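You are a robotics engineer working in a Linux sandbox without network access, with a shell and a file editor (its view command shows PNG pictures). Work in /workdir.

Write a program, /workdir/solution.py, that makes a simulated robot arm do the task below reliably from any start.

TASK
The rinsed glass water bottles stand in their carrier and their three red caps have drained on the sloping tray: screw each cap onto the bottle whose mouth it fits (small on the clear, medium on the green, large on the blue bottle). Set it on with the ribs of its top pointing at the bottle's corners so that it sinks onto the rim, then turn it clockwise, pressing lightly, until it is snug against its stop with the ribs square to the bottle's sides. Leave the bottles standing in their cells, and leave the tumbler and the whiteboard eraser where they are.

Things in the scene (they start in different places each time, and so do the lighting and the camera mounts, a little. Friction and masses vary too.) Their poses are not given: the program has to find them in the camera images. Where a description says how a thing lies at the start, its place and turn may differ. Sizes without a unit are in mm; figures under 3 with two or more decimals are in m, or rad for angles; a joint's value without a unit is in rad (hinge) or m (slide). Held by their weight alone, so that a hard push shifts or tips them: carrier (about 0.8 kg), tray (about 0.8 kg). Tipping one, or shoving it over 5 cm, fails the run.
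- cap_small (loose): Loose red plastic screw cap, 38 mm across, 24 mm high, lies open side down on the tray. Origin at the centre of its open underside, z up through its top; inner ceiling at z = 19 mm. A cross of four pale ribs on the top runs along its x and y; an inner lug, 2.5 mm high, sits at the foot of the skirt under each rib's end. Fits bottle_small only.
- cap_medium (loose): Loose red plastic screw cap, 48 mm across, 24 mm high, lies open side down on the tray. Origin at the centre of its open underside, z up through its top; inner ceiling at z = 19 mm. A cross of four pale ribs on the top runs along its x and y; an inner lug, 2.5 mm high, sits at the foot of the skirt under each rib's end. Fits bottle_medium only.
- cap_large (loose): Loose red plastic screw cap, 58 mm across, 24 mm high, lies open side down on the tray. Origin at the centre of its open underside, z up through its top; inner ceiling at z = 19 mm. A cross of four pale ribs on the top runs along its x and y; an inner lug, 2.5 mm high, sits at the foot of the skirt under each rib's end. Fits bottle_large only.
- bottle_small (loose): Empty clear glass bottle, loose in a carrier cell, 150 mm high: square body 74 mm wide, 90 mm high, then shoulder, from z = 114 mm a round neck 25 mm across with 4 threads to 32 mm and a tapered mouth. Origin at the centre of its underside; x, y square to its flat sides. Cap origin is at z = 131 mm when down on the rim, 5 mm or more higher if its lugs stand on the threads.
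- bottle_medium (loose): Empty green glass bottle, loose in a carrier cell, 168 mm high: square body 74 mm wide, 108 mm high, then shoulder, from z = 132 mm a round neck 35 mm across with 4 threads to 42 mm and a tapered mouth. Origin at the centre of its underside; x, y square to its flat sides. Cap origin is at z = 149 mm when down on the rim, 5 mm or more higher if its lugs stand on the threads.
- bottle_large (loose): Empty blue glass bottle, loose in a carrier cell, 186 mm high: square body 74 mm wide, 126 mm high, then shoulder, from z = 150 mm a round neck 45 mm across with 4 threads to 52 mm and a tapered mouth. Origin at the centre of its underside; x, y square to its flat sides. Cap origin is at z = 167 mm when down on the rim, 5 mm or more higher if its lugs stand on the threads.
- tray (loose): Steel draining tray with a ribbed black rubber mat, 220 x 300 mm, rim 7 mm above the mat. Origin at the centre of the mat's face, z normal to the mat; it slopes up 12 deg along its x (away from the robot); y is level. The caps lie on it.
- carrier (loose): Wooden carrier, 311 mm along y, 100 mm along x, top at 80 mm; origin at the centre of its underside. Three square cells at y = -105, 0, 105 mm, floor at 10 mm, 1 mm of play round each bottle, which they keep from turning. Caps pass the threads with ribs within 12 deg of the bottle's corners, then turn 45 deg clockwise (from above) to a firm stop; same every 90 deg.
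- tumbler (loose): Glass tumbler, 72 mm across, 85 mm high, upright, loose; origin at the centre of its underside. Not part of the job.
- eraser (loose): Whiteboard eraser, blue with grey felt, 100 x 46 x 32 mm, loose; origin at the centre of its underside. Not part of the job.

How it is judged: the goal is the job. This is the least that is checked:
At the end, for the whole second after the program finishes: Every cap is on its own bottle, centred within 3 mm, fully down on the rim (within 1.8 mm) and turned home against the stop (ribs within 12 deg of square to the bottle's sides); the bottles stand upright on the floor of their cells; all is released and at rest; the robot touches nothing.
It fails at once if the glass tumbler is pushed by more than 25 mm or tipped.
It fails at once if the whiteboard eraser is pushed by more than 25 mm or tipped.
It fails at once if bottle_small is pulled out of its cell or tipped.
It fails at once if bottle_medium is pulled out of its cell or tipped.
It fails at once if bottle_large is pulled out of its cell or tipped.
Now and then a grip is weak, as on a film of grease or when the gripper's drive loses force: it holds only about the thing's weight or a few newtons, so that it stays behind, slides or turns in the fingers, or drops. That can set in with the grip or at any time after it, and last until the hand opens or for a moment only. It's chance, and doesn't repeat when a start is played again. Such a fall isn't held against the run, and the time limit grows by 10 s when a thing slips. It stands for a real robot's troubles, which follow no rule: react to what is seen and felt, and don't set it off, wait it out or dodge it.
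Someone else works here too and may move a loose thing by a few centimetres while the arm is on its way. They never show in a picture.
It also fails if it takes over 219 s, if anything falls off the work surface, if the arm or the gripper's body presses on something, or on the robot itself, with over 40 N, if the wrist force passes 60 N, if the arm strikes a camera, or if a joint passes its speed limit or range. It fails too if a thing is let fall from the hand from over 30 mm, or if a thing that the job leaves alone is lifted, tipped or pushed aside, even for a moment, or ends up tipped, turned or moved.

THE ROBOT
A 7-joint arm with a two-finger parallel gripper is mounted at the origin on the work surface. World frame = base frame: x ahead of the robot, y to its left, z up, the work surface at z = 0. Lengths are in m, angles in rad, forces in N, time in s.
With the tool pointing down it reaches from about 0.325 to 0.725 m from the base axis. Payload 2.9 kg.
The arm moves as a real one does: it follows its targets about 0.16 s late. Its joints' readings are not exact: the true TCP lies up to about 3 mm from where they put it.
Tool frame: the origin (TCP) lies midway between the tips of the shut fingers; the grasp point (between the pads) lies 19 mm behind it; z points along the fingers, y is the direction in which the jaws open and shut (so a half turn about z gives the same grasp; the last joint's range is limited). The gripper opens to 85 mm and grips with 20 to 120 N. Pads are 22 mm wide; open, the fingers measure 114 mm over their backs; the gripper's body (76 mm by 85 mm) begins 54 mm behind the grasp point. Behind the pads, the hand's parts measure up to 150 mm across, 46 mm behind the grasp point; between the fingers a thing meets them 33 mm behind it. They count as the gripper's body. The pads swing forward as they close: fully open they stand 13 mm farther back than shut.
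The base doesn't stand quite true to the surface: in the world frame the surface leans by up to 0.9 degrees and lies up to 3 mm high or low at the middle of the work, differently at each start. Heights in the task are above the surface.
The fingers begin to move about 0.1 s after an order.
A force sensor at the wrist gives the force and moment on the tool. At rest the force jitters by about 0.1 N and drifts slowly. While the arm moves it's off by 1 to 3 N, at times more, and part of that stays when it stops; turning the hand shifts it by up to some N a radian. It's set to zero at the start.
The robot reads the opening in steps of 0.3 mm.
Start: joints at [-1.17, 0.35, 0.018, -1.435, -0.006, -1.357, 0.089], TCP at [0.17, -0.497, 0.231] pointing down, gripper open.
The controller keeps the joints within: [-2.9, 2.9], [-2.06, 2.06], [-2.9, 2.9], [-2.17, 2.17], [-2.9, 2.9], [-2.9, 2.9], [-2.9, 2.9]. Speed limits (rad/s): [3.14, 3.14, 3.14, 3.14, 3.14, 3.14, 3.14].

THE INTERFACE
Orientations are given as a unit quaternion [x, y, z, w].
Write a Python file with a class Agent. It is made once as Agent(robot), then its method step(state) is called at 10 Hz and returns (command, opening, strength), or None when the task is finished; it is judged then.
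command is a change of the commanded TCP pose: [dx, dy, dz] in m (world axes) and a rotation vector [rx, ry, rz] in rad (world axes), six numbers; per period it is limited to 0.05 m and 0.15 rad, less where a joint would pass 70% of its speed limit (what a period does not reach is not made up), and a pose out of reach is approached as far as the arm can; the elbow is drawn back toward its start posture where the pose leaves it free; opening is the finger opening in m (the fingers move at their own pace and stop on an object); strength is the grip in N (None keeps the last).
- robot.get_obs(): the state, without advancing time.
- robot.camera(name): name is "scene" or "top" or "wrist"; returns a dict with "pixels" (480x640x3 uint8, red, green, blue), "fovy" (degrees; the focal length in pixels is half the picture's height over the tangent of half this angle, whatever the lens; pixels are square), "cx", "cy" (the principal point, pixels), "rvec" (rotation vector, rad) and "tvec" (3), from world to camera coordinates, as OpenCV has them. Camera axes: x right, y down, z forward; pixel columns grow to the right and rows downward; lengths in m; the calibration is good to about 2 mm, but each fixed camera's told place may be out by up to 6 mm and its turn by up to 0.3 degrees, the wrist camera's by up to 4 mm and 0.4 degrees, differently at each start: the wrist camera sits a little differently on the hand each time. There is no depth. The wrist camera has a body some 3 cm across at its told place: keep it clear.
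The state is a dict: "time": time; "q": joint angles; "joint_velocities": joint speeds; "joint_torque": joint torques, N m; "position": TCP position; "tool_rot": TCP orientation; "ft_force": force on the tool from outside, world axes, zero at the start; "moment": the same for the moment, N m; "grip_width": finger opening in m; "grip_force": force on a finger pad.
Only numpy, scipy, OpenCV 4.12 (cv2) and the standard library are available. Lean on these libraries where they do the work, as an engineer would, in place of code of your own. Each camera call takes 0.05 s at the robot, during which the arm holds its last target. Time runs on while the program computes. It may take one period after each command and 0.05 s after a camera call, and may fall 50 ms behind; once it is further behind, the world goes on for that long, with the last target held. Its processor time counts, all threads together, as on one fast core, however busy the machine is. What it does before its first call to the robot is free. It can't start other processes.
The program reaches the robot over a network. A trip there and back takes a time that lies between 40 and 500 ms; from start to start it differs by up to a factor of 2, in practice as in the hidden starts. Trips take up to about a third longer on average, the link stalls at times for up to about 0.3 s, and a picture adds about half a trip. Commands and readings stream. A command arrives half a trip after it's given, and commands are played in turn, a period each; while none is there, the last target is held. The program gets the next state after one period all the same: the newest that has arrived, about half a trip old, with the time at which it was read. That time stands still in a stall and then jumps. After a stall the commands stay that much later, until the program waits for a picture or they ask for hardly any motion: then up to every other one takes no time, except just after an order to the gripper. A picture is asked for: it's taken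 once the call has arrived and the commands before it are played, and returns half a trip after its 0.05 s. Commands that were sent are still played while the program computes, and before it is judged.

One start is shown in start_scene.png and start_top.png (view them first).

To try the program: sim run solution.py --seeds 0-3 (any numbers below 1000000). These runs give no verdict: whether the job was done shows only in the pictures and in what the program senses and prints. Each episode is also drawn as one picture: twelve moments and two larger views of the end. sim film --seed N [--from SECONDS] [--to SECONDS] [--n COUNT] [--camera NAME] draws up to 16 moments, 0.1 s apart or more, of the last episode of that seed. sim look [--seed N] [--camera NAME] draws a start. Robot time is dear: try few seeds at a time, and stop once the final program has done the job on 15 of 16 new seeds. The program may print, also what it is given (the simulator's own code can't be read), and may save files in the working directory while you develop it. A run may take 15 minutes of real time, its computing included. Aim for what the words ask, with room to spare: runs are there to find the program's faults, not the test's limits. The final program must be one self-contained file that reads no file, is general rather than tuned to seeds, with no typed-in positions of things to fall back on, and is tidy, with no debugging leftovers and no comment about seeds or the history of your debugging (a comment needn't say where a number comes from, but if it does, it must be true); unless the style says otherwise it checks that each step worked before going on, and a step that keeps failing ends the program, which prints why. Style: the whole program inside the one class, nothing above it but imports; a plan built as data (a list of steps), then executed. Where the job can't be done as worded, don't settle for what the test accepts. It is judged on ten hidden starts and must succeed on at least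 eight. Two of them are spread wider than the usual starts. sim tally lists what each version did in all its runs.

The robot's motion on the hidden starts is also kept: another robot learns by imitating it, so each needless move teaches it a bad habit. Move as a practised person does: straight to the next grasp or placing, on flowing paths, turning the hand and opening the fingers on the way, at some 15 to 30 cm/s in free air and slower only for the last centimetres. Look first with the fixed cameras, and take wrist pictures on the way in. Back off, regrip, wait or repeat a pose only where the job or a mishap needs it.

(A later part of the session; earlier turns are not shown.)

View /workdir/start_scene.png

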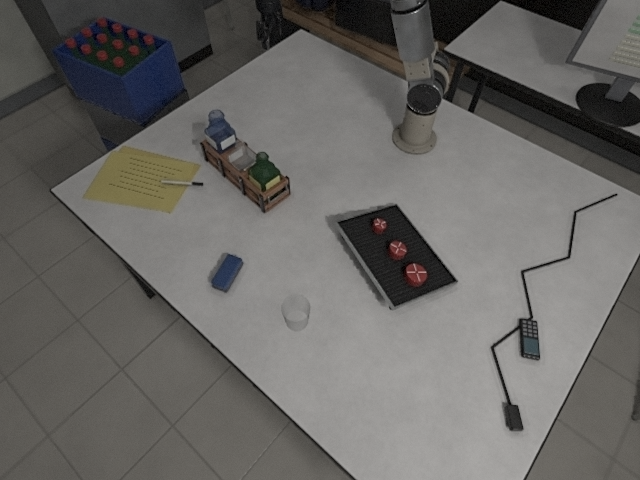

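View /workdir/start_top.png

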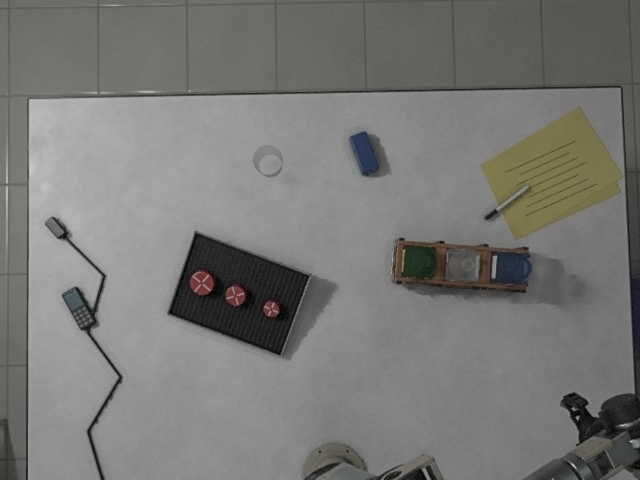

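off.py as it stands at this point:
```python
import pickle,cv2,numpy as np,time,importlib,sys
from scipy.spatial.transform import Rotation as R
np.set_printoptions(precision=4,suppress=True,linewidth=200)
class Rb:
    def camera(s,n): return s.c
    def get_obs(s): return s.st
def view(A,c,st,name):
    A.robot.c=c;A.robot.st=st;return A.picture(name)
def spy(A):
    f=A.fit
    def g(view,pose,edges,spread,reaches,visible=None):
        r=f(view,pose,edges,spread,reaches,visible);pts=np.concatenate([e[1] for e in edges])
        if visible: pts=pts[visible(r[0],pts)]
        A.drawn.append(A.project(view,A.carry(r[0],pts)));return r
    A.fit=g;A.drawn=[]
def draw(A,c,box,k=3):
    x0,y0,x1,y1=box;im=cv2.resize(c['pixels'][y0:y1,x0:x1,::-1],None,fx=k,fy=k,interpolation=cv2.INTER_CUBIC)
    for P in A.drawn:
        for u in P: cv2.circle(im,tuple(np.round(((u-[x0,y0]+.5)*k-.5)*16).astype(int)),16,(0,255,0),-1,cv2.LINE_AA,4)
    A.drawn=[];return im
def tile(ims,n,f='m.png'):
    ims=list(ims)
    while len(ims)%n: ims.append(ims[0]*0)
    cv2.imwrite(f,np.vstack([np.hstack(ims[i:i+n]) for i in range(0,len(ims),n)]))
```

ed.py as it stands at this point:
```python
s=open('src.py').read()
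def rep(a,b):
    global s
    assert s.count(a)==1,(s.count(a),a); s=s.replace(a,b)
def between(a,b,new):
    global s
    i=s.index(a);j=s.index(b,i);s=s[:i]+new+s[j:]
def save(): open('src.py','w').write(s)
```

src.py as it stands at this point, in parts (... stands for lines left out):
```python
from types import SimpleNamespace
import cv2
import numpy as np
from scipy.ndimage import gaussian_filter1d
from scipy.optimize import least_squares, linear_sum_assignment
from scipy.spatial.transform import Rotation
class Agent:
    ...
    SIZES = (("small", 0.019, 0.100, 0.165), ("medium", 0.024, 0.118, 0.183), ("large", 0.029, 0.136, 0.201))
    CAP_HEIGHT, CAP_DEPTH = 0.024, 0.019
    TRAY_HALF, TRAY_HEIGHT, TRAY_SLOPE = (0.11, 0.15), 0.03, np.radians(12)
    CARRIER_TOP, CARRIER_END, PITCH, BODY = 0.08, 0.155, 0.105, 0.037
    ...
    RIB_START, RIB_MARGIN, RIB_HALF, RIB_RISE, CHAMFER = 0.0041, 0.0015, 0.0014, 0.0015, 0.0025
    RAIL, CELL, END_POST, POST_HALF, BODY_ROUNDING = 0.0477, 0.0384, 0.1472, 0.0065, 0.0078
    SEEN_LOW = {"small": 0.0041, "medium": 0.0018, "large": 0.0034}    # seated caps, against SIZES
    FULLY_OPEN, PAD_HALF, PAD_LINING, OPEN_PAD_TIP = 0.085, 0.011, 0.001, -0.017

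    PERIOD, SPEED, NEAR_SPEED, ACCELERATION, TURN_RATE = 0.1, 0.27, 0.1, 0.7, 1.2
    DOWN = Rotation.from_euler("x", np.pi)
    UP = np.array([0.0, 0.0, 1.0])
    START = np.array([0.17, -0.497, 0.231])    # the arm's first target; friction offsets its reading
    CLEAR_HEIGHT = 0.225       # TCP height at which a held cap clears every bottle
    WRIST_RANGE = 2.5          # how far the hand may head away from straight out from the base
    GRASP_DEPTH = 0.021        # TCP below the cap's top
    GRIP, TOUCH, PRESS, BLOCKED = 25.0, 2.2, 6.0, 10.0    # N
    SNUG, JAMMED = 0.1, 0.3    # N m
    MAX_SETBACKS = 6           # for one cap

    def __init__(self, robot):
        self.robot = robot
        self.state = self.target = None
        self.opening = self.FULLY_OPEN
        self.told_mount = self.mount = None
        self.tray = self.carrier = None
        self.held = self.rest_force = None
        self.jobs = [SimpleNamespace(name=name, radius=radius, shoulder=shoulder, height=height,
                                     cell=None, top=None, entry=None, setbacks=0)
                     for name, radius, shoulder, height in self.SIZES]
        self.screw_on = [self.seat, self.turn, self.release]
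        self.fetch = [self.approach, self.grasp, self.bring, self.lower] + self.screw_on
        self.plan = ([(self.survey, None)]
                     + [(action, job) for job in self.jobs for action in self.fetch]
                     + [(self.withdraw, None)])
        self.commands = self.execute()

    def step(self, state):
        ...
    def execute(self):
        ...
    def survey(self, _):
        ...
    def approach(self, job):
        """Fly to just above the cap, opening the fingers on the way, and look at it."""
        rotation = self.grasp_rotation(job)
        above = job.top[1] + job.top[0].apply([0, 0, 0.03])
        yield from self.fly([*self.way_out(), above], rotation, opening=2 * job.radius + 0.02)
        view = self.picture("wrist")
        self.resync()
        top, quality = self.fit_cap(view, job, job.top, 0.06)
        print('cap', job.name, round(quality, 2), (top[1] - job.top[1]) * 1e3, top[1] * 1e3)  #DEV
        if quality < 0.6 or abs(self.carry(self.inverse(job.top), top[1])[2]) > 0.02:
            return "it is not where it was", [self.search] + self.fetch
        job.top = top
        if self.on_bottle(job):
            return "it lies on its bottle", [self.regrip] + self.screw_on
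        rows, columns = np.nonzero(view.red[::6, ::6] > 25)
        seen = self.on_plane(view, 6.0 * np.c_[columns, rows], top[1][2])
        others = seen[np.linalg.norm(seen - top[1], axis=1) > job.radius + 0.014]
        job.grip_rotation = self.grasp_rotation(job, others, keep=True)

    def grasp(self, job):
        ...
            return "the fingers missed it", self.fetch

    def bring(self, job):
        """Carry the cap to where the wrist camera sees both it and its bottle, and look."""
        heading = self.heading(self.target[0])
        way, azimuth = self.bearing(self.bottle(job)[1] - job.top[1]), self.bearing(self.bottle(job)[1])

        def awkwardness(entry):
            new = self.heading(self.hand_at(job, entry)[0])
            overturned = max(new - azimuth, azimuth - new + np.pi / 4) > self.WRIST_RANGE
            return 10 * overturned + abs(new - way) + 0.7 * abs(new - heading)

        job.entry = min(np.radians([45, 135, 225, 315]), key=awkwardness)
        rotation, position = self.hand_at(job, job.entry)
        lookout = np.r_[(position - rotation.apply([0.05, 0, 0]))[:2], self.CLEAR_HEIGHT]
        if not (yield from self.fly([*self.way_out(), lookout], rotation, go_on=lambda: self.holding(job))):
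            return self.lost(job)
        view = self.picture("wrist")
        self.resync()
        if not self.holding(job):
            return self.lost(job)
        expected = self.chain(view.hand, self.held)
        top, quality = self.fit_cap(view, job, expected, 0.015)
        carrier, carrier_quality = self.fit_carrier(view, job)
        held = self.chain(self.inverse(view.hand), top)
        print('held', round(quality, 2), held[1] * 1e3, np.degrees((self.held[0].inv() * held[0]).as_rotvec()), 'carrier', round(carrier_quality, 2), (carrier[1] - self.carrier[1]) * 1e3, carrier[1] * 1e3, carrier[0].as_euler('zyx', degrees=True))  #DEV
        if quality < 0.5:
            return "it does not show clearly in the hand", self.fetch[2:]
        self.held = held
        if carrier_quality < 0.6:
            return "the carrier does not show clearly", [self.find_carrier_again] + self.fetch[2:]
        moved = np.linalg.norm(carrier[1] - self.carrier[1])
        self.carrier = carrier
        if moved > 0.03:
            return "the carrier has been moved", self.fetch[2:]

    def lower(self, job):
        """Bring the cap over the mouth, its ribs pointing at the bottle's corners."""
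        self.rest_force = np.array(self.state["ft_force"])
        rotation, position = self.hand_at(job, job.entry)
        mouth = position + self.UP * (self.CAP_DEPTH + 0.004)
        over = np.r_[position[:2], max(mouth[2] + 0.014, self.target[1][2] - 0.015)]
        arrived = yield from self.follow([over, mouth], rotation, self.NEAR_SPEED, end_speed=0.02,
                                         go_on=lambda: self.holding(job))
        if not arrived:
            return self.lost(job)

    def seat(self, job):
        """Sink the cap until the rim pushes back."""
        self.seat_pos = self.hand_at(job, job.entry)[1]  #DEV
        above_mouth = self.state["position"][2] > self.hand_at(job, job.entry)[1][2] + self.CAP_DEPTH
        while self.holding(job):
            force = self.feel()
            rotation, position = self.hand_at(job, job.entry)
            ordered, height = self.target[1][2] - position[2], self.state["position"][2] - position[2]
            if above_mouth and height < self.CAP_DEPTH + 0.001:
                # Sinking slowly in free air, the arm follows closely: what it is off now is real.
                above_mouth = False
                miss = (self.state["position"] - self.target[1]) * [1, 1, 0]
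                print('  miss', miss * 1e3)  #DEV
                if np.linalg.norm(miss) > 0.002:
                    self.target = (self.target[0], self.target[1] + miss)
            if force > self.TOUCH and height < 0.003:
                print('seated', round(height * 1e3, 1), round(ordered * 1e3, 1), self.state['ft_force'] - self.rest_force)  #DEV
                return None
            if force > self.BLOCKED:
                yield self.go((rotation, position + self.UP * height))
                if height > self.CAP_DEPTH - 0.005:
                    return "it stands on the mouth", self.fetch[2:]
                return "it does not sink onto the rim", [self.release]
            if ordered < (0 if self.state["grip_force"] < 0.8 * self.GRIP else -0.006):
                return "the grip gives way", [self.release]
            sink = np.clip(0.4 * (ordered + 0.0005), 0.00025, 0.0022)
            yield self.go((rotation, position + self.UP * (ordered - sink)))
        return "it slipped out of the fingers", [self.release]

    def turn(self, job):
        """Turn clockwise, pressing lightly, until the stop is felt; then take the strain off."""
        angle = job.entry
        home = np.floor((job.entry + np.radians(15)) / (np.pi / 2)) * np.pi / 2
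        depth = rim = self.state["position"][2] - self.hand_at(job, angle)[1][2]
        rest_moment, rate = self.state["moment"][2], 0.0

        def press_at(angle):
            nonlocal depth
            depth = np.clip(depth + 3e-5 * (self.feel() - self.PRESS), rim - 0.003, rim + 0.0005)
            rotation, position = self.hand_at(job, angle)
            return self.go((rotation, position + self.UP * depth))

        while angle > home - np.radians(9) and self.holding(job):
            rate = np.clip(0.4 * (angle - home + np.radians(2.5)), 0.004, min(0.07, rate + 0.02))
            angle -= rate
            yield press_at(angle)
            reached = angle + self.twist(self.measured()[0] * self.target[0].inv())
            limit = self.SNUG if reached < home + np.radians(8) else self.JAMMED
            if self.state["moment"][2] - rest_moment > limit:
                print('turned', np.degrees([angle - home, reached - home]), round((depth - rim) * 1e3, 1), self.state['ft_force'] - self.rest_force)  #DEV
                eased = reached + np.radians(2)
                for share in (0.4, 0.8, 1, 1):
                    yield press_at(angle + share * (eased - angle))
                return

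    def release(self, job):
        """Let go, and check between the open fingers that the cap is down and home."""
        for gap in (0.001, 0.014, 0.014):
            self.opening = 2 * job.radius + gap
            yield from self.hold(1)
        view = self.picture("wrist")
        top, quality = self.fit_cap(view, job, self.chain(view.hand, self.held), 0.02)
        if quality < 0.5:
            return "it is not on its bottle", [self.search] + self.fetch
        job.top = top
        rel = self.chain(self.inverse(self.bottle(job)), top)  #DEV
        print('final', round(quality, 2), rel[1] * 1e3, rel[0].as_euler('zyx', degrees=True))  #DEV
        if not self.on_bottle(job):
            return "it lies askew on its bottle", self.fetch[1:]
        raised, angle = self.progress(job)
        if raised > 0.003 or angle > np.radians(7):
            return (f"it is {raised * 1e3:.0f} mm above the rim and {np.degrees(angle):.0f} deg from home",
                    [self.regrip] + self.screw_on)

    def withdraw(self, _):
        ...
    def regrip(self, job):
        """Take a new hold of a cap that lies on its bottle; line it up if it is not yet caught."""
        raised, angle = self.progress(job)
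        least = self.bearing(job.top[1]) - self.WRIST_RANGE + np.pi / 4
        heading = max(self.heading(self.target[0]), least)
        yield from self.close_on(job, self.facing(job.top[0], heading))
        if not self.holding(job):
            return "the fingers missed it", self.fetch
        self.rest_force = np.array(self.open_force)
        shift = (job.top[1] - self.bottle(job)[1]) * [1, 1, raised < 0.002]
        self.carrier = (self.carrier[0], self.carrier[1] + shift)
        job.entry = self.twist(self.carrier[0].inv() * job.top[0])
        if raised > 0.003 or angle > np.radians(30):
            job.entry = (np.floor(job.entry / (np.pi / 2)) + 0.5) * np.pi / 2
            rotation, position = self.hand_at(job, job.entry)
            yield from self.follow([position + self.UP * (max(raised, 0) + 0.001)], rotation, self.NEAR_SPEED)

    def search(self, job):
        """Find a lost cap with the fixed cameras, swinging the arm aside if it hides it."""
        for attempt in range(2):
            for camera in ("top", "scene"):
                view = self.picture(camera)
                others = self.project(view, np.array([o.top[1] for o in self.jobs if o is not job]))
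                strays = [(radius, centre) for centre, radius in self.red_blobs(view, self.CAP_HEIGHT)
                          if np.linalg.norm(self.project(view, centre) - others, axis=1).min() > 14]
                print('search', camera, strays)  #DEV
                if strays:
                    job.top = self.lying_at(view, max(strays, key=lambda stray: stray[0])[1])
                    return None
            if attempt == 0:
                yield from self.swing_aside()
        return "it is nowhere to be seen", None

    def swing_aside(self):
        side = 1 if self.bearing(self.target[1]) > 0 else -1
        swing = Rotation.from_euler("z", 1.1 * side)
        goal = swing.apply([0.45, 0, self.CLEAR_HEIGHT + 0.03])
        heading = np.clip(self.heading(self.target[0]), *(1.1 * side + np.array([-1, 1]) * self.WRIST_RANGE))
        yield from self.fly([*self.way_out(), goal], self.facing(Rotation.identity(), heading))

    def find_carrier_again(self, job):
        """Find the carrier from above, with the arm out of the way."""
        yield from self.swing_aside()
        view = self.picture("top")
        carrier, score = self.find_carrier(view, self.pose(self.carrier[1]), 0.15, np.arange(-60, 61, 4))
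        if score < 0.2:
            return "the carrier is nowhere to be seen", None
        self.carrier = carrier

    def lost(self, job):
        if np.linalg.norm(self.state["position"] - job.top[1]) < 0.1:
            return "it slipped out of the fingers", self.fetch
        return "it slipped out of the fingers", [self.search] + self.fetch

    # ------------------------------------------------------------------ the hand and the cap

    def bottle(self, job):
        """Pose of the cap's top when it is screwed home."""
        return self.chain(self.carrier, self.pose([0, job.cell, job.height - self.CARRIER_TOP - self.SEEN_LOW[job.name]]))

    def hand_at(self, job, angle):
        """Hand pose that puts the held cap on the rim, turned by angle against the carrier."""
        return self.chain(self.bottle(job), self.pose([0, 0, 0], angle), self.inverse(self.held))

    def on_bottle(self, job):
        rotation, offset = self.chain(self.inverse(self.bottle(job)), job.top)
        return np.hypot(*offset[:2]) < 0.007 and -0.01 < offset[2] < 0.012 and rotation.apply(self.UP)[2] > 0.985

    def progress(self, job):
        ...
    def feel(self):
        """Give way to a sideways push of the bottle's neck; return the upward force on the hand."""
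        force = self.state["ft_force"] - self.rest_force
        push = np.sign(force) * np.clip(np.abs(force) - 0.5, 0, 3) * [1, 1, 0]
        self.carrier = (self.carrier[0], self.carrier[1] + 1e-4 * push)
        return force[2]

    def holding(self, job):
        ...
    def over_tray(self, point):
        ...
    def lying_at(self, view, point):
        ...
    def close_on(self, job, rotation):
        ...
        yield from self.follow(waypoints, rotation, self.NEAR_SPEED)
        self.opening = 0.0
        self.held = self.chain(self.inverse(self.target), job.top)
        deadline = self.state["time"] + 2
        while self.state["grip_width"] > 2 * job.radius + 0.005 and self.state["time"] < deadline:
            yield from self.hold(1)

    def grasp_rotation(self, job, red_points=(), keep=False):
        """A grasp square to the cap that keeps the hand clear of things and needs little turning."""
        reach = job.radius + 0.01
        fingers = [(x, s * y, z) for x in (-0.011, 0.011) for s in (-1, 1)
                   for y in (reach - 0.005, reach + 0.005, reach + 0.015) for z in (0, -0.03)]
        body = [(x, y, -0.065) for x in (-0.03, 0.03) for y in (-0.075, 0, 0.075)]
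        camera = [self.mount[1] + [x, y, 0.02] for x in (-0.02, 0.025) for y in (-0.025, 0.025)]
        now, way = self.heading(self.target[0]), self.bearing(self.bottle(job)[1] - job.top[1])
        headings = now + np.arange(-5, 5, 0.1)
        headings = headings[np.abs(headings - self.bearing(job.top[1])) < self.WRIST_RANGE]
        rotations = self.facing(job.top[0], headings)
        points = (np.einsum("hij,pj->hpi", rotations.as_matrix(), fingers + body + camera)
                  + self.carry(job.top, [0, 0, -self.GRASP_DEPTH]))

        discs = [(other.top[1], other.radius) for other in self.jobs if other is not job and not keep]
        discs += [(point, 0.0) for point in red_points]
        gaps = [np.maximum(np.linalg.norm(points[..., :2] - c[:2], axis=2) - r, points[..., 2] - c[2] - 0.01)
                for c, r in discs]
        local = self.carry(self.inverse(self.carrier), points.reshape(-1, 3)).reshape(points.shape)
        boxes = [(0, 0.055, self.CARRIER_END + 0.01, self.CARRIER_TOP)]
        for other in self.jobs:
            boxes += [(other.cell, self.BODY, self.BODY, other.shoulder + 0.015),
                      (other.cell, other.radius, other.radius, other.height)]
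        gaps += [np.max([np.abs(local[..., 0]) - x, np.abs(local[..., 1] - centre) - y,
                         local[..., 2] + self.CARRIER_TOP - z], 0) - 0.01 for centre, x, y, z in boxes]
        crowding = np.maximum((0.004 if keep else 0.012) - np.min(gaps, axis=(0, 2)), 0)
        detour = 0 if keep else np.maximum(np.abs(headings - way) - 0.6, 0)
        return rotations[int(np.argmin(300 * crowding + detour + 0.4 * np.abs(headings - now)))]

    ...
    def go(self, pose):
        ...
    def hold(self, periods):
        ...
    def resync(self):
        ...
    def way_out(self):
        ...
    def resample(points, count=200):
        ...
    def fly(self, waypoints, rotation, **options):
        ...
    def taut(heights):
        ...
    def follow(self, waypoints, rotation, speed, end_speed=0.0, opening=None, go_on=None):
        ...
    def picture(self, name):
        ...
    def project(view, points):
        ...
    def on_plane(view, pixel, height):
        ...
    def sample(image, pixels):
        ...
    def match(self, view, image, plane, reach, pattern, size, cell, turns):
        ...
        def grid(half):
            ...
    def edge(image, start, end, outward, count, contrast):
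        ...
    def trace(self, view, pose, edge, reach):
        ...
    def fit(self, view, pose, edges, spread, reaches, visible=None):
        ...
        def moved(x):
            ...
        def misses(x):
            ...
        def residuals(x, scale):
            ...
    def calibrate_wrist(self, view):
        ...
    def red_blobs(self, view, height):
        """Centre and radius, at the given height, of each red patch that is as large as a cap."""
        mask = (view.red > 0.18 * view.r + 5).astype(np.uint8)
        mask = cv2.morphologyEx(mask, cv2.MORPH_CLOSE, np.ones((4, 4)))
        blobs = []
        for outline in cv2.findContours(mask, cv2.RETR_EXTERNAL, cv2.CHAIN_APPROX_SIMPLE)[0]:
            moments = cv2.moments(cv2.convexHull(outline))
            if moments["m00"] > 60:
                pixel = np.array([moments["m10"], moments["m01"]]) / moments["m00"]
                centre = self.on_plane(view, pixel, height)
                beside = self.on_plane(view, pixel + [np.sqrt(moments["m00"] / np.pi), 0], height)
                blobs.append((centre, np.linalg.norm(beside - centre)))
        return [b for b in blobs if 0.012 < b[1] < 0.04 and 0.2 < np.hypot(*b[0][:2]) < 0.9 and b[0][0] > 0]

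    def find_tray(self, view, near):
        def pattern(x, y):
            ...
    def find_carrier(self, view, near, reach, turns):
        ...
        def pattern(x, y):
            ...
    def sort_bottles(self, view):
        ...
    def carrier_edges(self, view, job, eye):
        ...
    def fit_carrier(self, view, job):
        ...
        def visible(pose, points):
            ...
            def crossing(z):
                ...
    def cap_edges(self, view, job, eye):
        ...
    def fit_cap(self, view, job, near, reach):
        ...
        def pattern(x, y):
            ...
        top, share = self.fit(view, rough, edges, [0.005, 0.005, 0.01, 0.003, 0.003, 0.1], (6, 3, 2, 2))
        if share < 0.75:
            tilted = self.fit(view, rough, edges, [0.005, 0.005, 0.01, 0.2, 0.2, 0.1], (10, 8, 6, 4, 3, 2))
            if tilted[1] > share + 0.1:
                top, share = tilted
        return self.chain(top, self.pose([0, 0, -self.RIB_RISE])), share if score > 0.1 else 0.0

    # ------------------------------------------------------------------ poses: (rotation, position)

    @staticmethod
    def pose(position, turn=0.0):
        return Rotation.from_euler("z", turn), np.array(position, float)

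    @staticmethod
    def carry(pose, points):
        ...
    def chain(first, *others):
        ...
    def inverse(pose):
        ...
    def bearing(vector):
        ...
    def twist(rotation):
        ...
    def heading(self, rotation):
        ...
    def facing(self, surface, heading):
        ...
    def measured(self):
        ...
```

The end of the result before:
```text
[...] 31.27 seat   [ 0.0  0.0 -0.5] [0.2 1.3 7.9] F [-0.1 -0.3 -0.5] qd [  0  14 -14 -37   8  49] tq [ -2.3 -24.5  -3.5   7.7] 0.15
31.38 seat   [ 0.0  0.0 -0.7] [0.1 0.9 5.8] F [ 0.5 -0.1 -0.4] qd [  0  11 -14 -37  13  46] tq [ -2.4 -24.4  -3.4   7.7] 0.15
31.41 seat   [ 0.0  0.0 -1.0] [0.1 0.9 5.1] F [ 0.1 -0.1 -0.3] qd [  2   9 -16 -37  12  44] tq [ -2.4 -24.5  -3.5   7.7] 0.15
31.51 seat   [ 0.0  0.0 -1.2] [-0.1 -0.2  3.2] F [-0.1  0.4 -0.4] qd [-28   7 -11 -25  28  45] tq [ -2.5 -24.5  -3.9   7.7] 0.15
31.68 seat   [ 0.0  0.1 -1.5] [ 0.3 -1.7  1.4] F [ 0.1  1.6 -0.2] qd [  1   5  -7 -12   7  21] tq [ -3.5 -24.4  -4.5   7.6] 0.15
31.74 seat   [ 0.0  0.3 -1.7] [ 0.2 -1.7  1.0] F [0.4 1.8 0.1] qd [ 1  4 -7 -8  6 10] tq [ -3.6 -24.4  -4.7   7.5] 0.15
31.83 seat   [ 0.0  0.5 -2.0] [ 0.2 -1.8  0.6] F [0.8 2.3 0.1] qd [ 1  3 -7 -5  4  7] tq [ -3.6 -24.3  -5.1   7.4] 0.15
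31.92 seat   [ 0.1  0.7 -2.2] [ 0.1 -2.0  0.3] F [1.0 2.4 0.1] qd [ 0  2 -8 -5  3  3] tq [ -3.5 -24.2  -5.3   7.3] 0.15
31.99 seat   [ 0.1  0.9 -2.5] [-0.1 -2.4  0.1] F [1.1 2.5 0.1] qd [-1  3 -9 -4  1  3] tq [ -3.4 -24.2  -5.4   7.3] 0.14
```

```bash
cd /workdir; python3 - <<'E'
from off import *
from scipy.optimize import least_squares
import glob
Q=[];P=[]
for n in 'r1943634 r1944479 r1954412'.split():
    log=pickle.load(open(f'd/{n}.pk','rb'))[0][::8];Q+=[l[0]['q'] for l in log];P+=[l[0]['position'] for l in log]
Q=np.array(Q);P=np.array(P)
def fk(x):
    Rm=R.identity(len(Q));p=np.zeros((len(Q),3))
    for k,(ax,sg) in enumerate(zip('zyzyzyz',(1,1,1,-1,1,-1,1))):
        p=p+Rm.apply(x[3*k:3*k+3]);Rm=Rm*R.from_euler(ax,sg*Q[:,k])
    return p+Rm.apply(x[21:])
f=least_squares(lambda x:np.r_[(fk(x)-P).ravel(),x*1e-4],np.zeros(24));print(f.x.reshape(8,3),np.abs(f.fun).max())
print(Q.min(0),Q.max(0))
r=np.hypot(P[:,0],P[:,1]);i=np.argsort(-Q[:,3])[:5];print(np.c_[r[i],P[i,2],Q[i]])
E
python3 - <<'E'
from ed import *
import ed
between('        above_mouth = self.state','        while self.holding(job):\n            force','')
between('            if above_mouth and','            if force > self.TOUCH','')
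rep("mouth = position + self.UP * (self.CAP_DEPTH + 0.004)","mouth = position + self.UP * (self.CAP_DEPTH + 0.01)")
rep("max(mouth[2] + 0.014, self.target[1][2] - 0.015)","max(mouth[2] + 0.012, self.target[1][2] - 0.015)")
rep('''        self.carrier = (self.carrier[0], self.carrier[1] + 1e-4 * push)
''','''        self.give = np.clip(self.give + 5e-5 * push, -0.003, 0.003)
''')
rep('''        return self.chain(self.bottle(job), self.pose([0, 0, 0], angle), self.inverse(self.held))''',
'''        return self.chain(self.pose(self.give), self.bottle(job), self.pose([0, 0, 0], angle),
                          self.inverse(self.held))''')
rep('''        self.held = self.rest_force = None
''','''        self.held = self.rest_force = self.give = None
''')
rep('''        shift = (job.top[1] - self.bottle(job)[1]) * [1, 1, raised < 0.002]
        self.carrier = (self.carrier[0], self.carrier[1] + shift)
''','''        self.give = (job.top[1] - self.bottle(job)[1]) * [1, 1, 0]
''')
rep('''        heading = self.heading(self.target[0])
        way, azimuth''','''        self.give = np.zeros(3)
        heading = self.heading(self.target[0])
        way, azimuth''')
rep('''        return np.hypot(*offset[:2]) < 0.007 and -0.01 < offset[2] < 0.012 and rotation.apply(self.UP)[2] > 0.985''',
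'''        level = rotation.apply(self.UP)[2] > np.cos(0.17)
        return np.hypot(*offset[:2]) < 0.015 and -0.012 < offset[2] < (0.012 if level else 0.005)''')
rep('''        for gap in (0.001, 0.014, 0.014):
            self.opening = 2 * job.radius + gap
            yield from self.hold(1)
''','''        self.opening = 2 * job.radius + 0.02
        yield from self.hold(2)
''')
rep('''        if quality < 0.5:
            return "it does not show clearly in the hand", self.fetch[2:]
        self.held = held
''','''        if quality > 0.5:
            self.held = held
''')
rep('''return "it lies askew on its bottle", self.fetch[1:]''','''return "it lies askew on its bottle", self.fetch''')
save()
E
```

```text
[[ 0.      0.      0.1139]
 [ 0.      0.0328  0.1139]
 [-0.      0.0328  0.2119]
 [ 0.     -0.0285  0.2119]
 [-0.     -0.0285  0.1927]
 [ 0.     -0.0263  0.1927]
 [ 0.     -0.0263  0.1564]
 [ 0.      0.      0.1564]] 2.1193500017806377e-05
[-1.1742  0.0882 -0.1583 -1.9506 -0.2193 -1.8409 -1.5019] [ 0.9472  0.8942  0.4357 -0.6749  0.1815 -0.5867  2.6021]
[[ 0.6659  0.1868 -0.1737  0.8844  0.3799 -0.6749 -0.1815 -1.8088 -0.665 ]
 [ 0.6657  0.1689 -0.1561  0.8892  0.3391 -0.7113 -0.1512 -1.7633 -0.6736]
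 [ 0.6659  0.1626 -0.1372  0.8942  0.2665 -0.7143 -0.085  -1.7407 -0.5894]
 [ 0.6655  0.1626 -0.1391  0.8941  0.2932 -0.7167 -0.1201 -1.747  -0.6762]
 [ 0.6656  0.1637 -0.1461  0.8928  0.3115 -0.7171 -0.1321 -1.7508 -0.6786]]
```

```bash
cd /workdir; cat > wk.py <<'E'
import pickle,glob,numpy as np,os
n=0
for f in sorted(glob.glob('d/r*.pk'),key=os.path.getmtime):
    log=pickle.load(open(f,'rb'))[0];t0=None;ev=[]
    for l in log:
        st=l[0];g,t=st['grip_force'],st['time']
        if l[3]>0 and t0 is not None or l is log[-1]:
            if ev: print(f,'onset +%.1f at %.1f, z+%.0f'%(ev[0][0]-t0,ev[0][0],(ev[0][2]-z0)*1e3),'to +%.1f'%(ev[-1][0]-t0),'g %.1f'%np.median([e[1] for e in ev]),ev[0][3])
            t0=None;ev=[]
        if l[3]==0:
            if t0 is None and g>20: t0=t;z0=st['position'][2];n+=1
            elif t0 and g<22: ev.append((t,g,st['position'][2],l[4]))
print(n)
E
python3 wk.py; python3 pl.py r1954412 8 20
```

View /workdir/m.png

```text
d/r1792664.pk onset +0.2 at 7.3, z+-1 to +1.8 g 0.0 bring
d/r1811726.pk onset +0.7 at 26.6, z+23 to +10.9 g 5.8 bring
d/r1811726.pk onset +0.7 at 48.6, z+29 to +0.7 g 3.0 bring
d/r1888318.pk onset +0.4 at 7.9, z+-1 to +7.7 g 16.5 bring
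d/r1892789.pk onset +0.4 at 40.0, z+-0 to +1.8 g 0.0 bring
d/r1892789.pk onset +2.5 at 47.7, z+193 to +5.8 g 6.6 bring
d/r1912434.pk onset +0.2 at 8.2, z+-0 to +0.7 g 1.6 bring
d/r1914295.pk onset +0.3 at 25.4, z+-1 to +2.0 g 0.0 bring
d/r1923679.pk onset +0.3 at 45.2, z+-1 to +0.9 g 1.0 bring
d/r1954412.pk onset +0.8 at 7.0, z+26 to +11.9 g 21.8 bring
d/r1954412.pk onset +0.2 at 25.8, z+-1 to +6.4 g 12.3 bring
62
```

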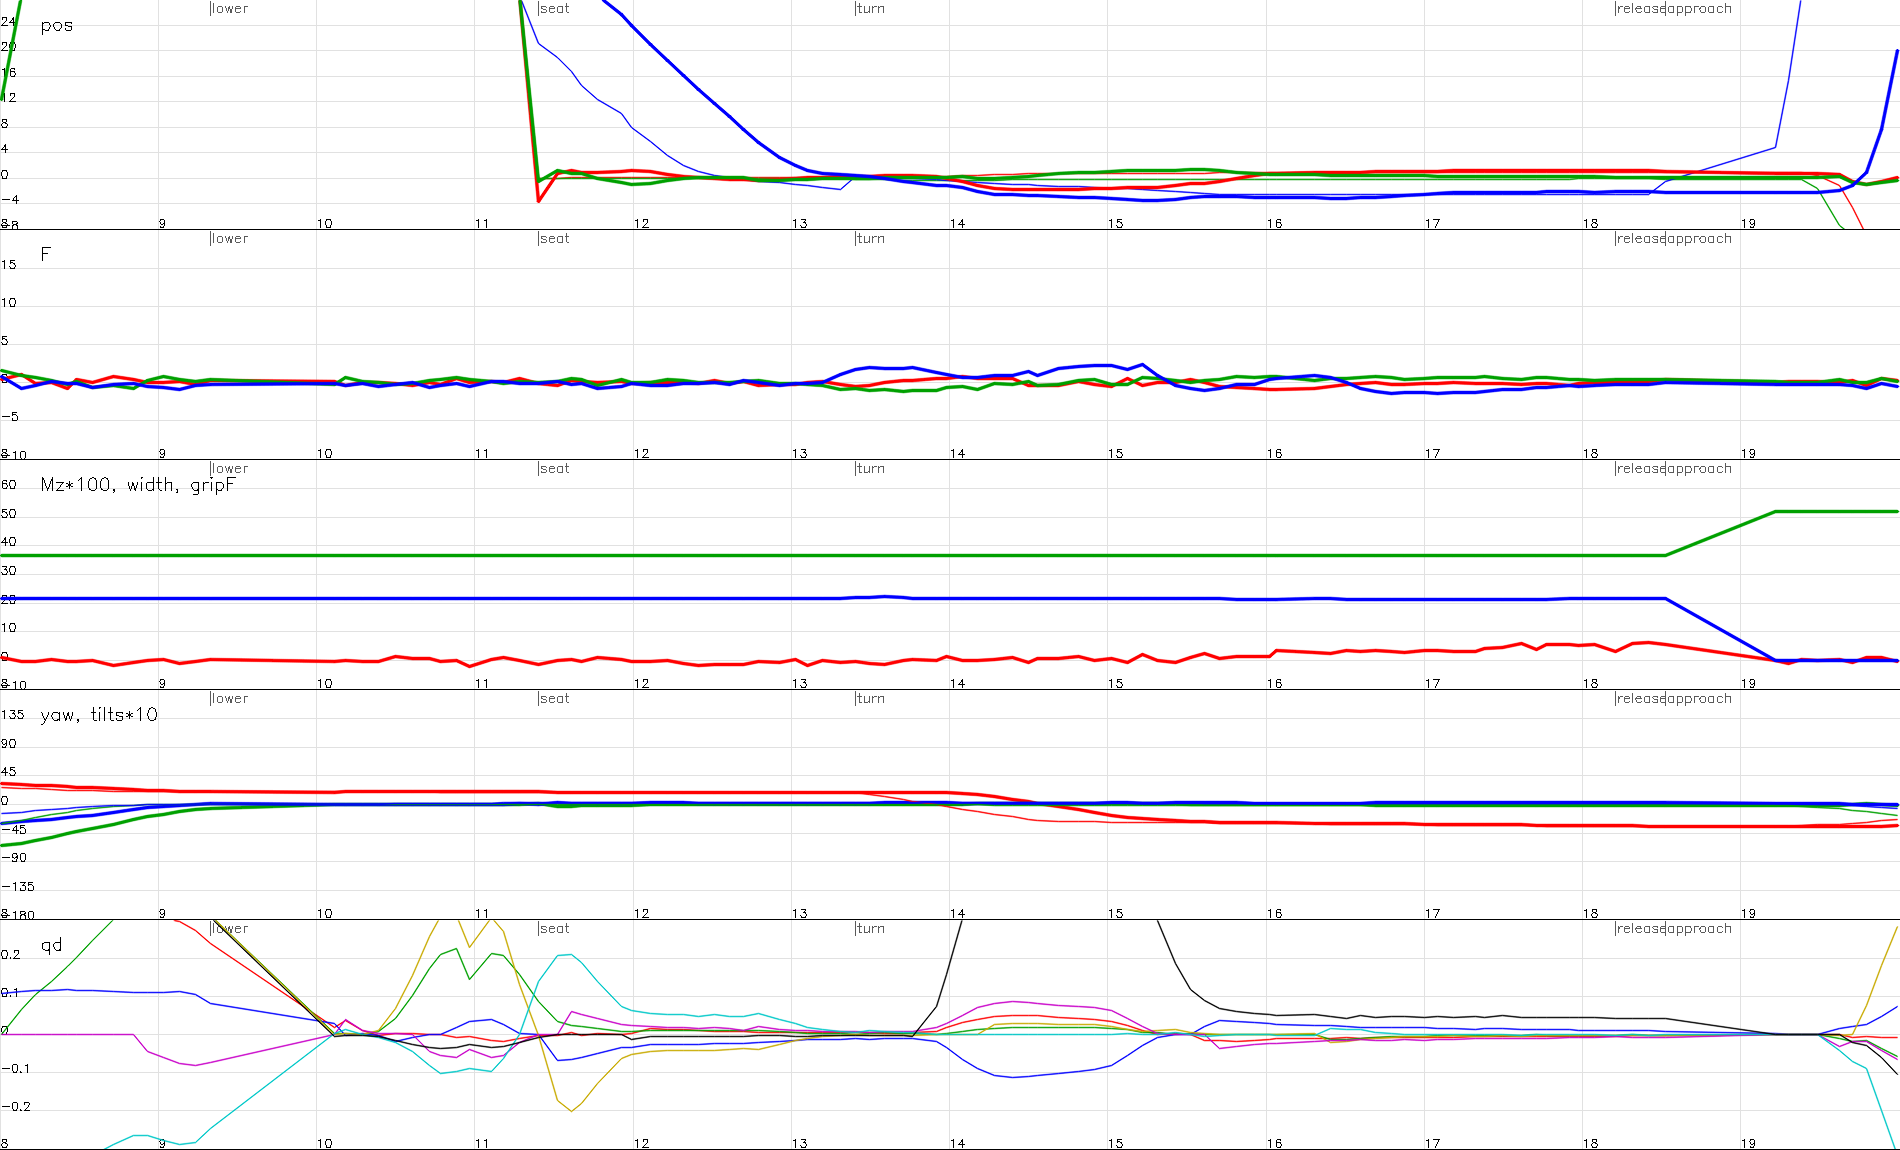

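```bash
cd /workdir; python3 - <<'E'
from ed import *
import ed
rep("cell=None, top=None, entry=None, setbacks=0)","cell=None, top=None, grip_rotation=None, entry=None, snug=False, setbacks=0)")
rep('''        self.plan = ([(self.survey''','''        self.retrieve = [self.search, self.look_closer] + self.fetch
        self.plan = ([(self.survey''')
ed.s=ed.s.replace('[self.search] + self.fetch','self.retrieve')
rep('''                eased = reached + np.radians(2)''','''                job.snug = True
                eased = reached + np.radians(2)''')
rep('''        rest_moment, rate = self.state["moment"][2], 0.0
''','''        rest_moment, rate, job.snug = self.state["moment"][2], 0.0, False
''')
rep("while angle > home - np.radians(9) and","while angle > home - np.radians(10) and")
rep('''        if raised > 0.003 or angle > np.radians(7):
            return (f"it is {raised * 1e3:.0f} mm above the rim and {np.degrees(angle):.0f} deg from home",
                    [self.regrip] + self.screw_on)
''','''        if raised > self.SEATED or angle > np.radians(7) or not job.snug:
            return (f"it is not snug ({raised * 1e3:.0f} mm above the rim, {np.degrees(angle):.0f} deg to turn)",
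                    [self.regrip] + self.screw_on)
''')
rep("height < 0.003:","height < self.SEATED:")
rep("if raised > 0.003 or angle > np.radians(30)","if raised > self.SEATED or angle > np.radians(30)")
rep("    GRIP, TOUCH","    SEATED = 0.0035            # a cap this high is on the rim; on the threads it is 5 mm or more\n    GRIP, TOUCH")
rep('''            new = self.heading(self.hand_at(job, entry)[0])
            overturned = max(new - azimuth, azimuth - new + np.pi / 4) > self.WRIST_RANGE
            return 10 * overturned + abs(new - way) + 0.7 * abs(new - heading)
''','''            rotation, position = lookout(entry)
            new = self.heading(rotation)
            overturned = max(new - azimuth, azimuth - new + np.pi / 4) > self.WRIST_RANGE
            stretch = max(np.hypot(*position[:2]) - self.REACH, 0)
            return 10 * overturned + 100 * stretch + abs(new - way) + 0.7 * abs(new - heading)
''')
rep('''        def awkwardness(entry):''','''        def lookout(entry):
            rotation, position = self.hand_at(job, entry)
            return rotation, np.r_[(position - rotation.apply([0.05, 0, 0]))[:2], self.CLEAR_HEIGHT]

        def awkwardness(entry):''')
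between('        rotation, position = self.hand_at(job, job.entry)\n        lookout','            return self.lost(job)','''        rotation, position = lookout(job.entry)
        if not (yield from self.fly([*self.way_out(), position], rotation, go_on=lambda: self.holding(job))):
''')
rep("    WRIST_RANGE = 2.5 ","    REACH = 0.715              # from the base axis, at that height\n    SHOULDER, HAND_LENGTH, FOLDED = 0.228, 0.313, 0.385    # FOLDED: least shoulder-to-wrist distance\n    WRIST_RANGE = 2.5 ")
rep('''        rotations = self.facing(job.top[0], headings)
''','''        rotations = self.facing(self.reachable_tilt(job), headings)
''')
rep('''    def grasp_rotation(''','''    def reachable_tilt(self, job):
        """The cap's rotation, or near the base one as close to it as the folded elbow allows."""
        tilt = Rotation.align_vectors([job.top[0].apply(self.UP)], [self.UP])[0].as_rotvec()
        for share in np.linspace(1, 0.5, 6):
            rotation = Rotation.from_rotvec(share * tilt)
            wrist = job.top[1] + rotation.apply(self.UP) * (self.HAND_LENGTH - self.GRASP_DEPTH)
            if np.linalg.norm(wrist - self.UP * self.SHOULDER) > self.FOLDED:
                break
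        return rotation

    def grasp_rotation(''')
rep('''        top, quality = self.fit_cap(view, job, expected, 0.015)
''','''        top, quality = self.fit_swung_cap(view, job, expected, 0.015, view.hand[0].apply([[0, 1, 0]]))
''')
rep('''        top, quality = self.fit_cap(view, job, self.chain(view.hand, self.held), 0.02)
''','''        top, quality = self.fit_cap(view, job, self.bottle(job), 0.02)
''')
rep('''    # ------------------------------------------------------------------ poses''','''    def fit_swung_cap(self, view, job, near, reach, axes):
        """As fit_cap, for a cap that may have swung about one of the given axes."""
        best = self.fit_cap(view, job, near, reach)
        for swing in (angle * axis for angle in (0.3, -0.3, 0.6, -0.6) for axis in axes):
            if best[1] > 0.7:
                break
            swung = (Rotation.from_rotvec(swing) * near[0], near[1])
            best = max(best, self.fit_cap(view, job, swung, reach + 0.01), key=lambda fit: fit[1])
        return best

    # ------------------------------------------------------------------ poses''')
between('    def search(','    def swing_aside','''    def search(self, job):
        """Find a lost cap with the fixed cameras, swinging the arm aside if it hides it."""
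        yield from self.follow([self.target[1], *self.way_out()], self.target[0], self.SPEED)
        for attempt in range(2):
            for camera in ("top", "scene"):
                view = self.picture(camera)
                stray = self.stray_cap(view, job)
                print('search', camera, stray)  #DEV
                if stray:
                    job.top = self.lying_at(view, stray[0])
                    return None
            if attempt == 0:
                yield from self.swing_aside()
        return "it is nowhere to be seen", None

    def look_closer(self, job):
        """From a safe height, find on what and how a lost cap lies."""
        azimuth = self.bearing(job.top[1])
        heading = np.clip(self.heading(self.target[0]), azimuth - np.pi / 2, azimuth + np.pi / 2)
        rotation = self.facing(Rotation.identity(), heading)
        position = np.r_[(job.top[1] - rotation.apply([0.04, 0, 0]))[:2], self.CLEAR_HEIGHT]
        yield from self.fly([*self.way_out(), position], rotation, opening=self.FULLY_OPEN)
        view = self.picture("wrist")
        stray = self.stray_cap(view, job)
        if not stray:
            return "it is not where it was seen", self.retrieve
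        lying = self.lying_at(view, stray[0])
        by_size = view.camera[1] + (stray[0] - view.camera[1]) * (job.radius + 0.001) / stray[1]
        near = lying if by_size[2] < lying[1][2] + 0.05 else self.pose(by_size)
        top, quality = self.fit_swung_cap(view, job, near, 0.02, np.eye(3)[:2])
        print('closer', stray, lying[1], by_size, quality, top[1], top[0].as_euler('zyx', degrees=True))  #DEV
        if quality < 0.6:
            return "it has come to rest on its side or upside down", None
        job.top = top

    def stray_cap(self, view, job):
        """The largest red patch that is not one of the other caps."""
        others = np.array([other.top[1] for other in self.jobs if other is not job])
        others = self.on_plane(view, self.project(view, others), self.CAP_HEIGHT)
        strays = [blob for blob in self.red_blobs(view, self.CAP_HEIGHT)
                  if np.linalg.norm(others - blob[0], axis=1).min() > 0.7 * blob[1] + 0.015]
        return max(strays, key=lambda blob: blob[1], default=None)

''')
rep("0.012 < b[1] < 0.04","0.012 < b[1] < 0.075")
save()
E
cat > inj.part <<'E'
    def __init__(s, r):
        s.pics = []; s.log = []; Base.__init__(s, Rec(r, s)); s.done = set()
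    def go(s, pose):
        j = [j for j in s.jobs if any(p[1] is j for p in s.plan)][:1]
        if j and s.phase == 'bring' and j[0].name not in s.done:
            j = j[0]
            if pose[1][2] - j.top[1][2] > {'small': 0.02, 'medium': 0.07, 'large': 0.14}[j.name]:
                s.done.add(j.name); s.opening = 2 * j.radius + 0.008; print('INJECT drop', pose[1])
        return Base.go(s, pose)
E
cat src.py dev.part inj.part > inj.py; sim run inj.py --seeds 12,16,17 | grep -v 'bias\|printed'
```

```text
seed 12: ran (71.46 s, 0.69 s of it while the program computed)
  peaks (forces smoothed over 0.04 s; joint_speed as a share of its limit): {'wrist_N': 20.33, 'joint_speed': 0.36}
    cal 1.0 [ 170. -497.  231.] 0.9230815768241882 0.6402537822723389
    cap small 0.92 [-0.63 -5.45  4.53] [ 519.96 -210.44   58.89]
    INJECT drop [ 0.52 -0.19  0.08]
    8.9 s, small cap: it slipped out of the fingers.
    cap small 0.84 [-30.51   4.42  -6.89] [ 489.45 -206.02   52.  ]
    held 0.92 [ -2.12   0.48 -20.5 ] [-0.08 -0.08 -0.01] carrier 0.92 [-2.15 -2.41  0.41] [500.39 272.5   80.41] [-8.23  0.09 -0.14]
    20.2 s, small cap: the grip gives way.
    final 0.88 [-0.79 -2.77 -0.34] [-46.4    0.04  -0.07]
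    21.2 s, small cap: it is not snug (-0 mm above the rim, 44 deg to turn).
    seated -1.3 -4.2 [-0.67  0.07  4.21]
    turned [-4.39 -2.37] 0.5 [-0.7   0.53 16.39]
    final 0.94 [-0.72 -0.48 -0.02] [ 0.55  0.09 -0.08]
    cap medium 0.96 [ 0.11 -3.92  4.9 ] [493.01 -45.07  58.28]
    INJECT drop [ 0.49 -0.02  0.13]
    35.7 s, medium cap: it slipped out of the fingers.
    search top (array([ 0.43, -0.03,  0.02]), np.float64(0.02829901923632552))
    closer (array([ 0.43, -0.03,  0.02]), np.float64(0.027506544637963055)) [ 0.43 -0.03  0.04] [ 0.43 -0.03  0.06] 0.975 [ 0.43 -0.03  0.04] [ 44.12 -11.73   1.61]
    cap medium 0.98 [-0.07 -2.2   0.1 ] [428.31 -32.1   44.28]
    held 0.93 [ -1.23   0.41 -20.56] [-0.06  0.11  0.07] carrier 0.92 [ 2.56 -0.6   0.33] [502.95 271.9   80.74] [-8.16  0.07  0.11]
    48.7 s, medium cap: the grip gives way.
    final 0.88 [-0.7  -1.3  -0.93] [-44.53   0.02   0.03]
    49.8 s, medium cap: it is not snug (-1 mm above the rim, 45 deg to turn).
    52.0 s, medium cap: the grip gives way.
    final 0.89 [-0.38 -0.81 -0.92] [-44.87   0.06   0.06]
    53.0 s, medium cap: it is not snug (-1 mm above the rim, 45 deg to turn).
    seated 0.7 1.0 [-0.33  0.72  6.04]
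    turned [-4.16 -2.2 ] -1.4 [-4.74 -1.39 12.41]
    final 0.88 [-0.53  0.29 -0.54] [ 0.27 -0.03  0.05]
    cap large 0.91 [ 0.52 -4.15  5.55] [ 506.91 -126.55   59.36]
    INJECT drop [0.51 0.03 0.2 ]
    66.0 s, large cap: it slipped out of the fingers.
    search top (array([0.43, 0.1 , 0.02]), np.float64(0.02712771940408915))
    closer (array([0.43, 0.1 , 0.02]), np.float64(0.02928402771581835)) [0.43 0.1  0.02] [0.43 0.09 0.02] 0.4166666666666667 [0.43 0.1  0.02] [-39.07  -0.03 -34.34]
    Giving up, large cap: it has come to rest on its side or upside down.
    grasp Fz -0.5..1.5 lat 1.1; bring Fz -1.9..11.7 lat 4.2; seat Fz -0.3..0.7 lat 1.0; turn Fz 0.4..19.6 lat 9.0; WEAK at 13.9 +0.3 g=15.1; WEAK at 43.5 +0.2 g=9.0; WEAK at 51.5 +0.3 g=13.7; 
    saved r1982283
seed 16: ran (41.42 s, 0.6 s of it while the program computed)
  peaks (forces smoothed over 0.04 s; joint_speed as a share of its limit): {'wrist_N': 21.54, 'joint_speed': 0.33}
    cal 1.0 [ 170. -497.  231.] 0.9372538924217224 0.6630398035049438
    cap small 0.92 [5.5  5.71 5.69] [500.75 -79.55  59.42]
    INJECT drop [ 0.5  -0.08  0.09]
    8.7 s, small cap: it slipped out of the fingers.
    cap small 0.94 [-17.26  -9.22  -3.94] [483.49 -88.77  55.49]
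    14.3 s, small cap: it slipped out of the fingers.
    cap small 0.94 [-0.73  0.03 -0.16] [482.76 -88.74  55.33]
    held 0.87 [ -1.15   0.41 -19.99] [-0.09 -0.16 -0.38] carrier 0.98 [5.74 5.41 4.03] [473.24 192.51  84.03] [-4.09 -0.07 -0.52]
    seated -0.6 -3.0 [-1.24 -1.68  2.97]
    turned [-4.85 -2.23] 0.5 [-4.54 -0.95 17.25]
    final 0.97 [-1.36  0.14 -0.52] [ 2.19  0.24 -0.07]
    cap medium 0.96 [6.22 5.61 6.59] [ 583.28 -233.3    60.35]
    INJECT drop [ 0.55 -0.14  0.14]
    36.3 s, medium cap: it slipped out of the fingers.
    search top (array([ 0.57, -0.09,  0.02]), np.float64(0.02848683701449526))
    closer (array([ 0.57, -0.08,  0.02]), np.float64(0.030817042321056445)) [ 0.57 -0.08  0.07] [ 0.57 -0.08  0.09] 0.0 [ 0.57 -0.08  0.08] [ 18.15 -10.55   5.69]
    Giving up, medium cap: it has come to rest on its side or upside down.
    grasp Fz -0.5..0.8 lat 1.3; bring Fz -1.2..7.3 lat 3.2; seat Fz -0.6..1.6 lat 1.6; turn Fz 3.0..20.5 lat 5.7; WEAK at 13.2 +0.2 g=7.7; WEAK at 34.9 +0.3 g=10.5; 
    saved r1978349
seed 17: ran (41.35 s, 0.62 s of it while the program computed)
  peaks (forces smoothed over 0.04 s; joint_speed as a share of its limit): {'wrist_N': 19.0, 'joint_speed': 0.25}
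    cal 1.0 [ 170. -497.  231.] 0.8942241668701172 0.3057478666305542
    cap small 0.92 [ 7.89 -2.44  5.09] [589.82  90.76  57.56]
    INJECT drop [0.58 0.08 0.09]
    9.6 s, small cap: it slipped out of the fingers.
    cap small 0.88 [-37.58  -9.43  -8.01] [552.24  81.33  49.54]
    held 0.89 [  0.54   0.25 -19.58] [-0.12 -0.08  0.52] carrier 0.91 [ 7.91 -5.52 -2.36] [ 460.9  -285.55   77.64] [-3.43  0.01  0.07]
    seated -1.0 -3.5 [-1.91  1.08  3.95]
    turned [-5.31 -3.79] 0.5 [-2.13  2.23 17.71]
    final 0.95 [-0.2  -0.15  0.24] [-1.75 -0.07  0.18]
    cap medium 0.92 [ 8.06 -0.94  6.69] [594.   267.4   60.01]
    INJECT drop [0.56 0.13 0.14]
    35.8 s, medium cap: it slipped out of the fingers.
    search top (array([0.35, 0.04, 0.02]), np.float64(0.019352448167228926))
    closer (array([0.36, 0.04, 0.02]), np.float64(0.02404786211492467)) [0.36 0.04 0.02] [0.36 0.04 0.01] 0.4583333333333333 [0.36 0.04 0.03] [5.49 0.   0.01]
    Giving up, medium cap: it has come to rest on its side or upside down.
    grasp Fz -0.5..1.1 lat 1.1; bring Fz -0.9..7.9 lat 1.7; seat Fz -0.6..1.5 lat 1.5; turn Fz 3.8..19.1 lat 5.4; 
    saved r1976161
seed 12 drawn, picture: /workdir/pics/film_36_12.png
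seed 16 drawn, picture: /workdir/pics/film_36_16.png
seed 17 drawn, picture: /workdir/pics/film_36_17.png
3 run
```

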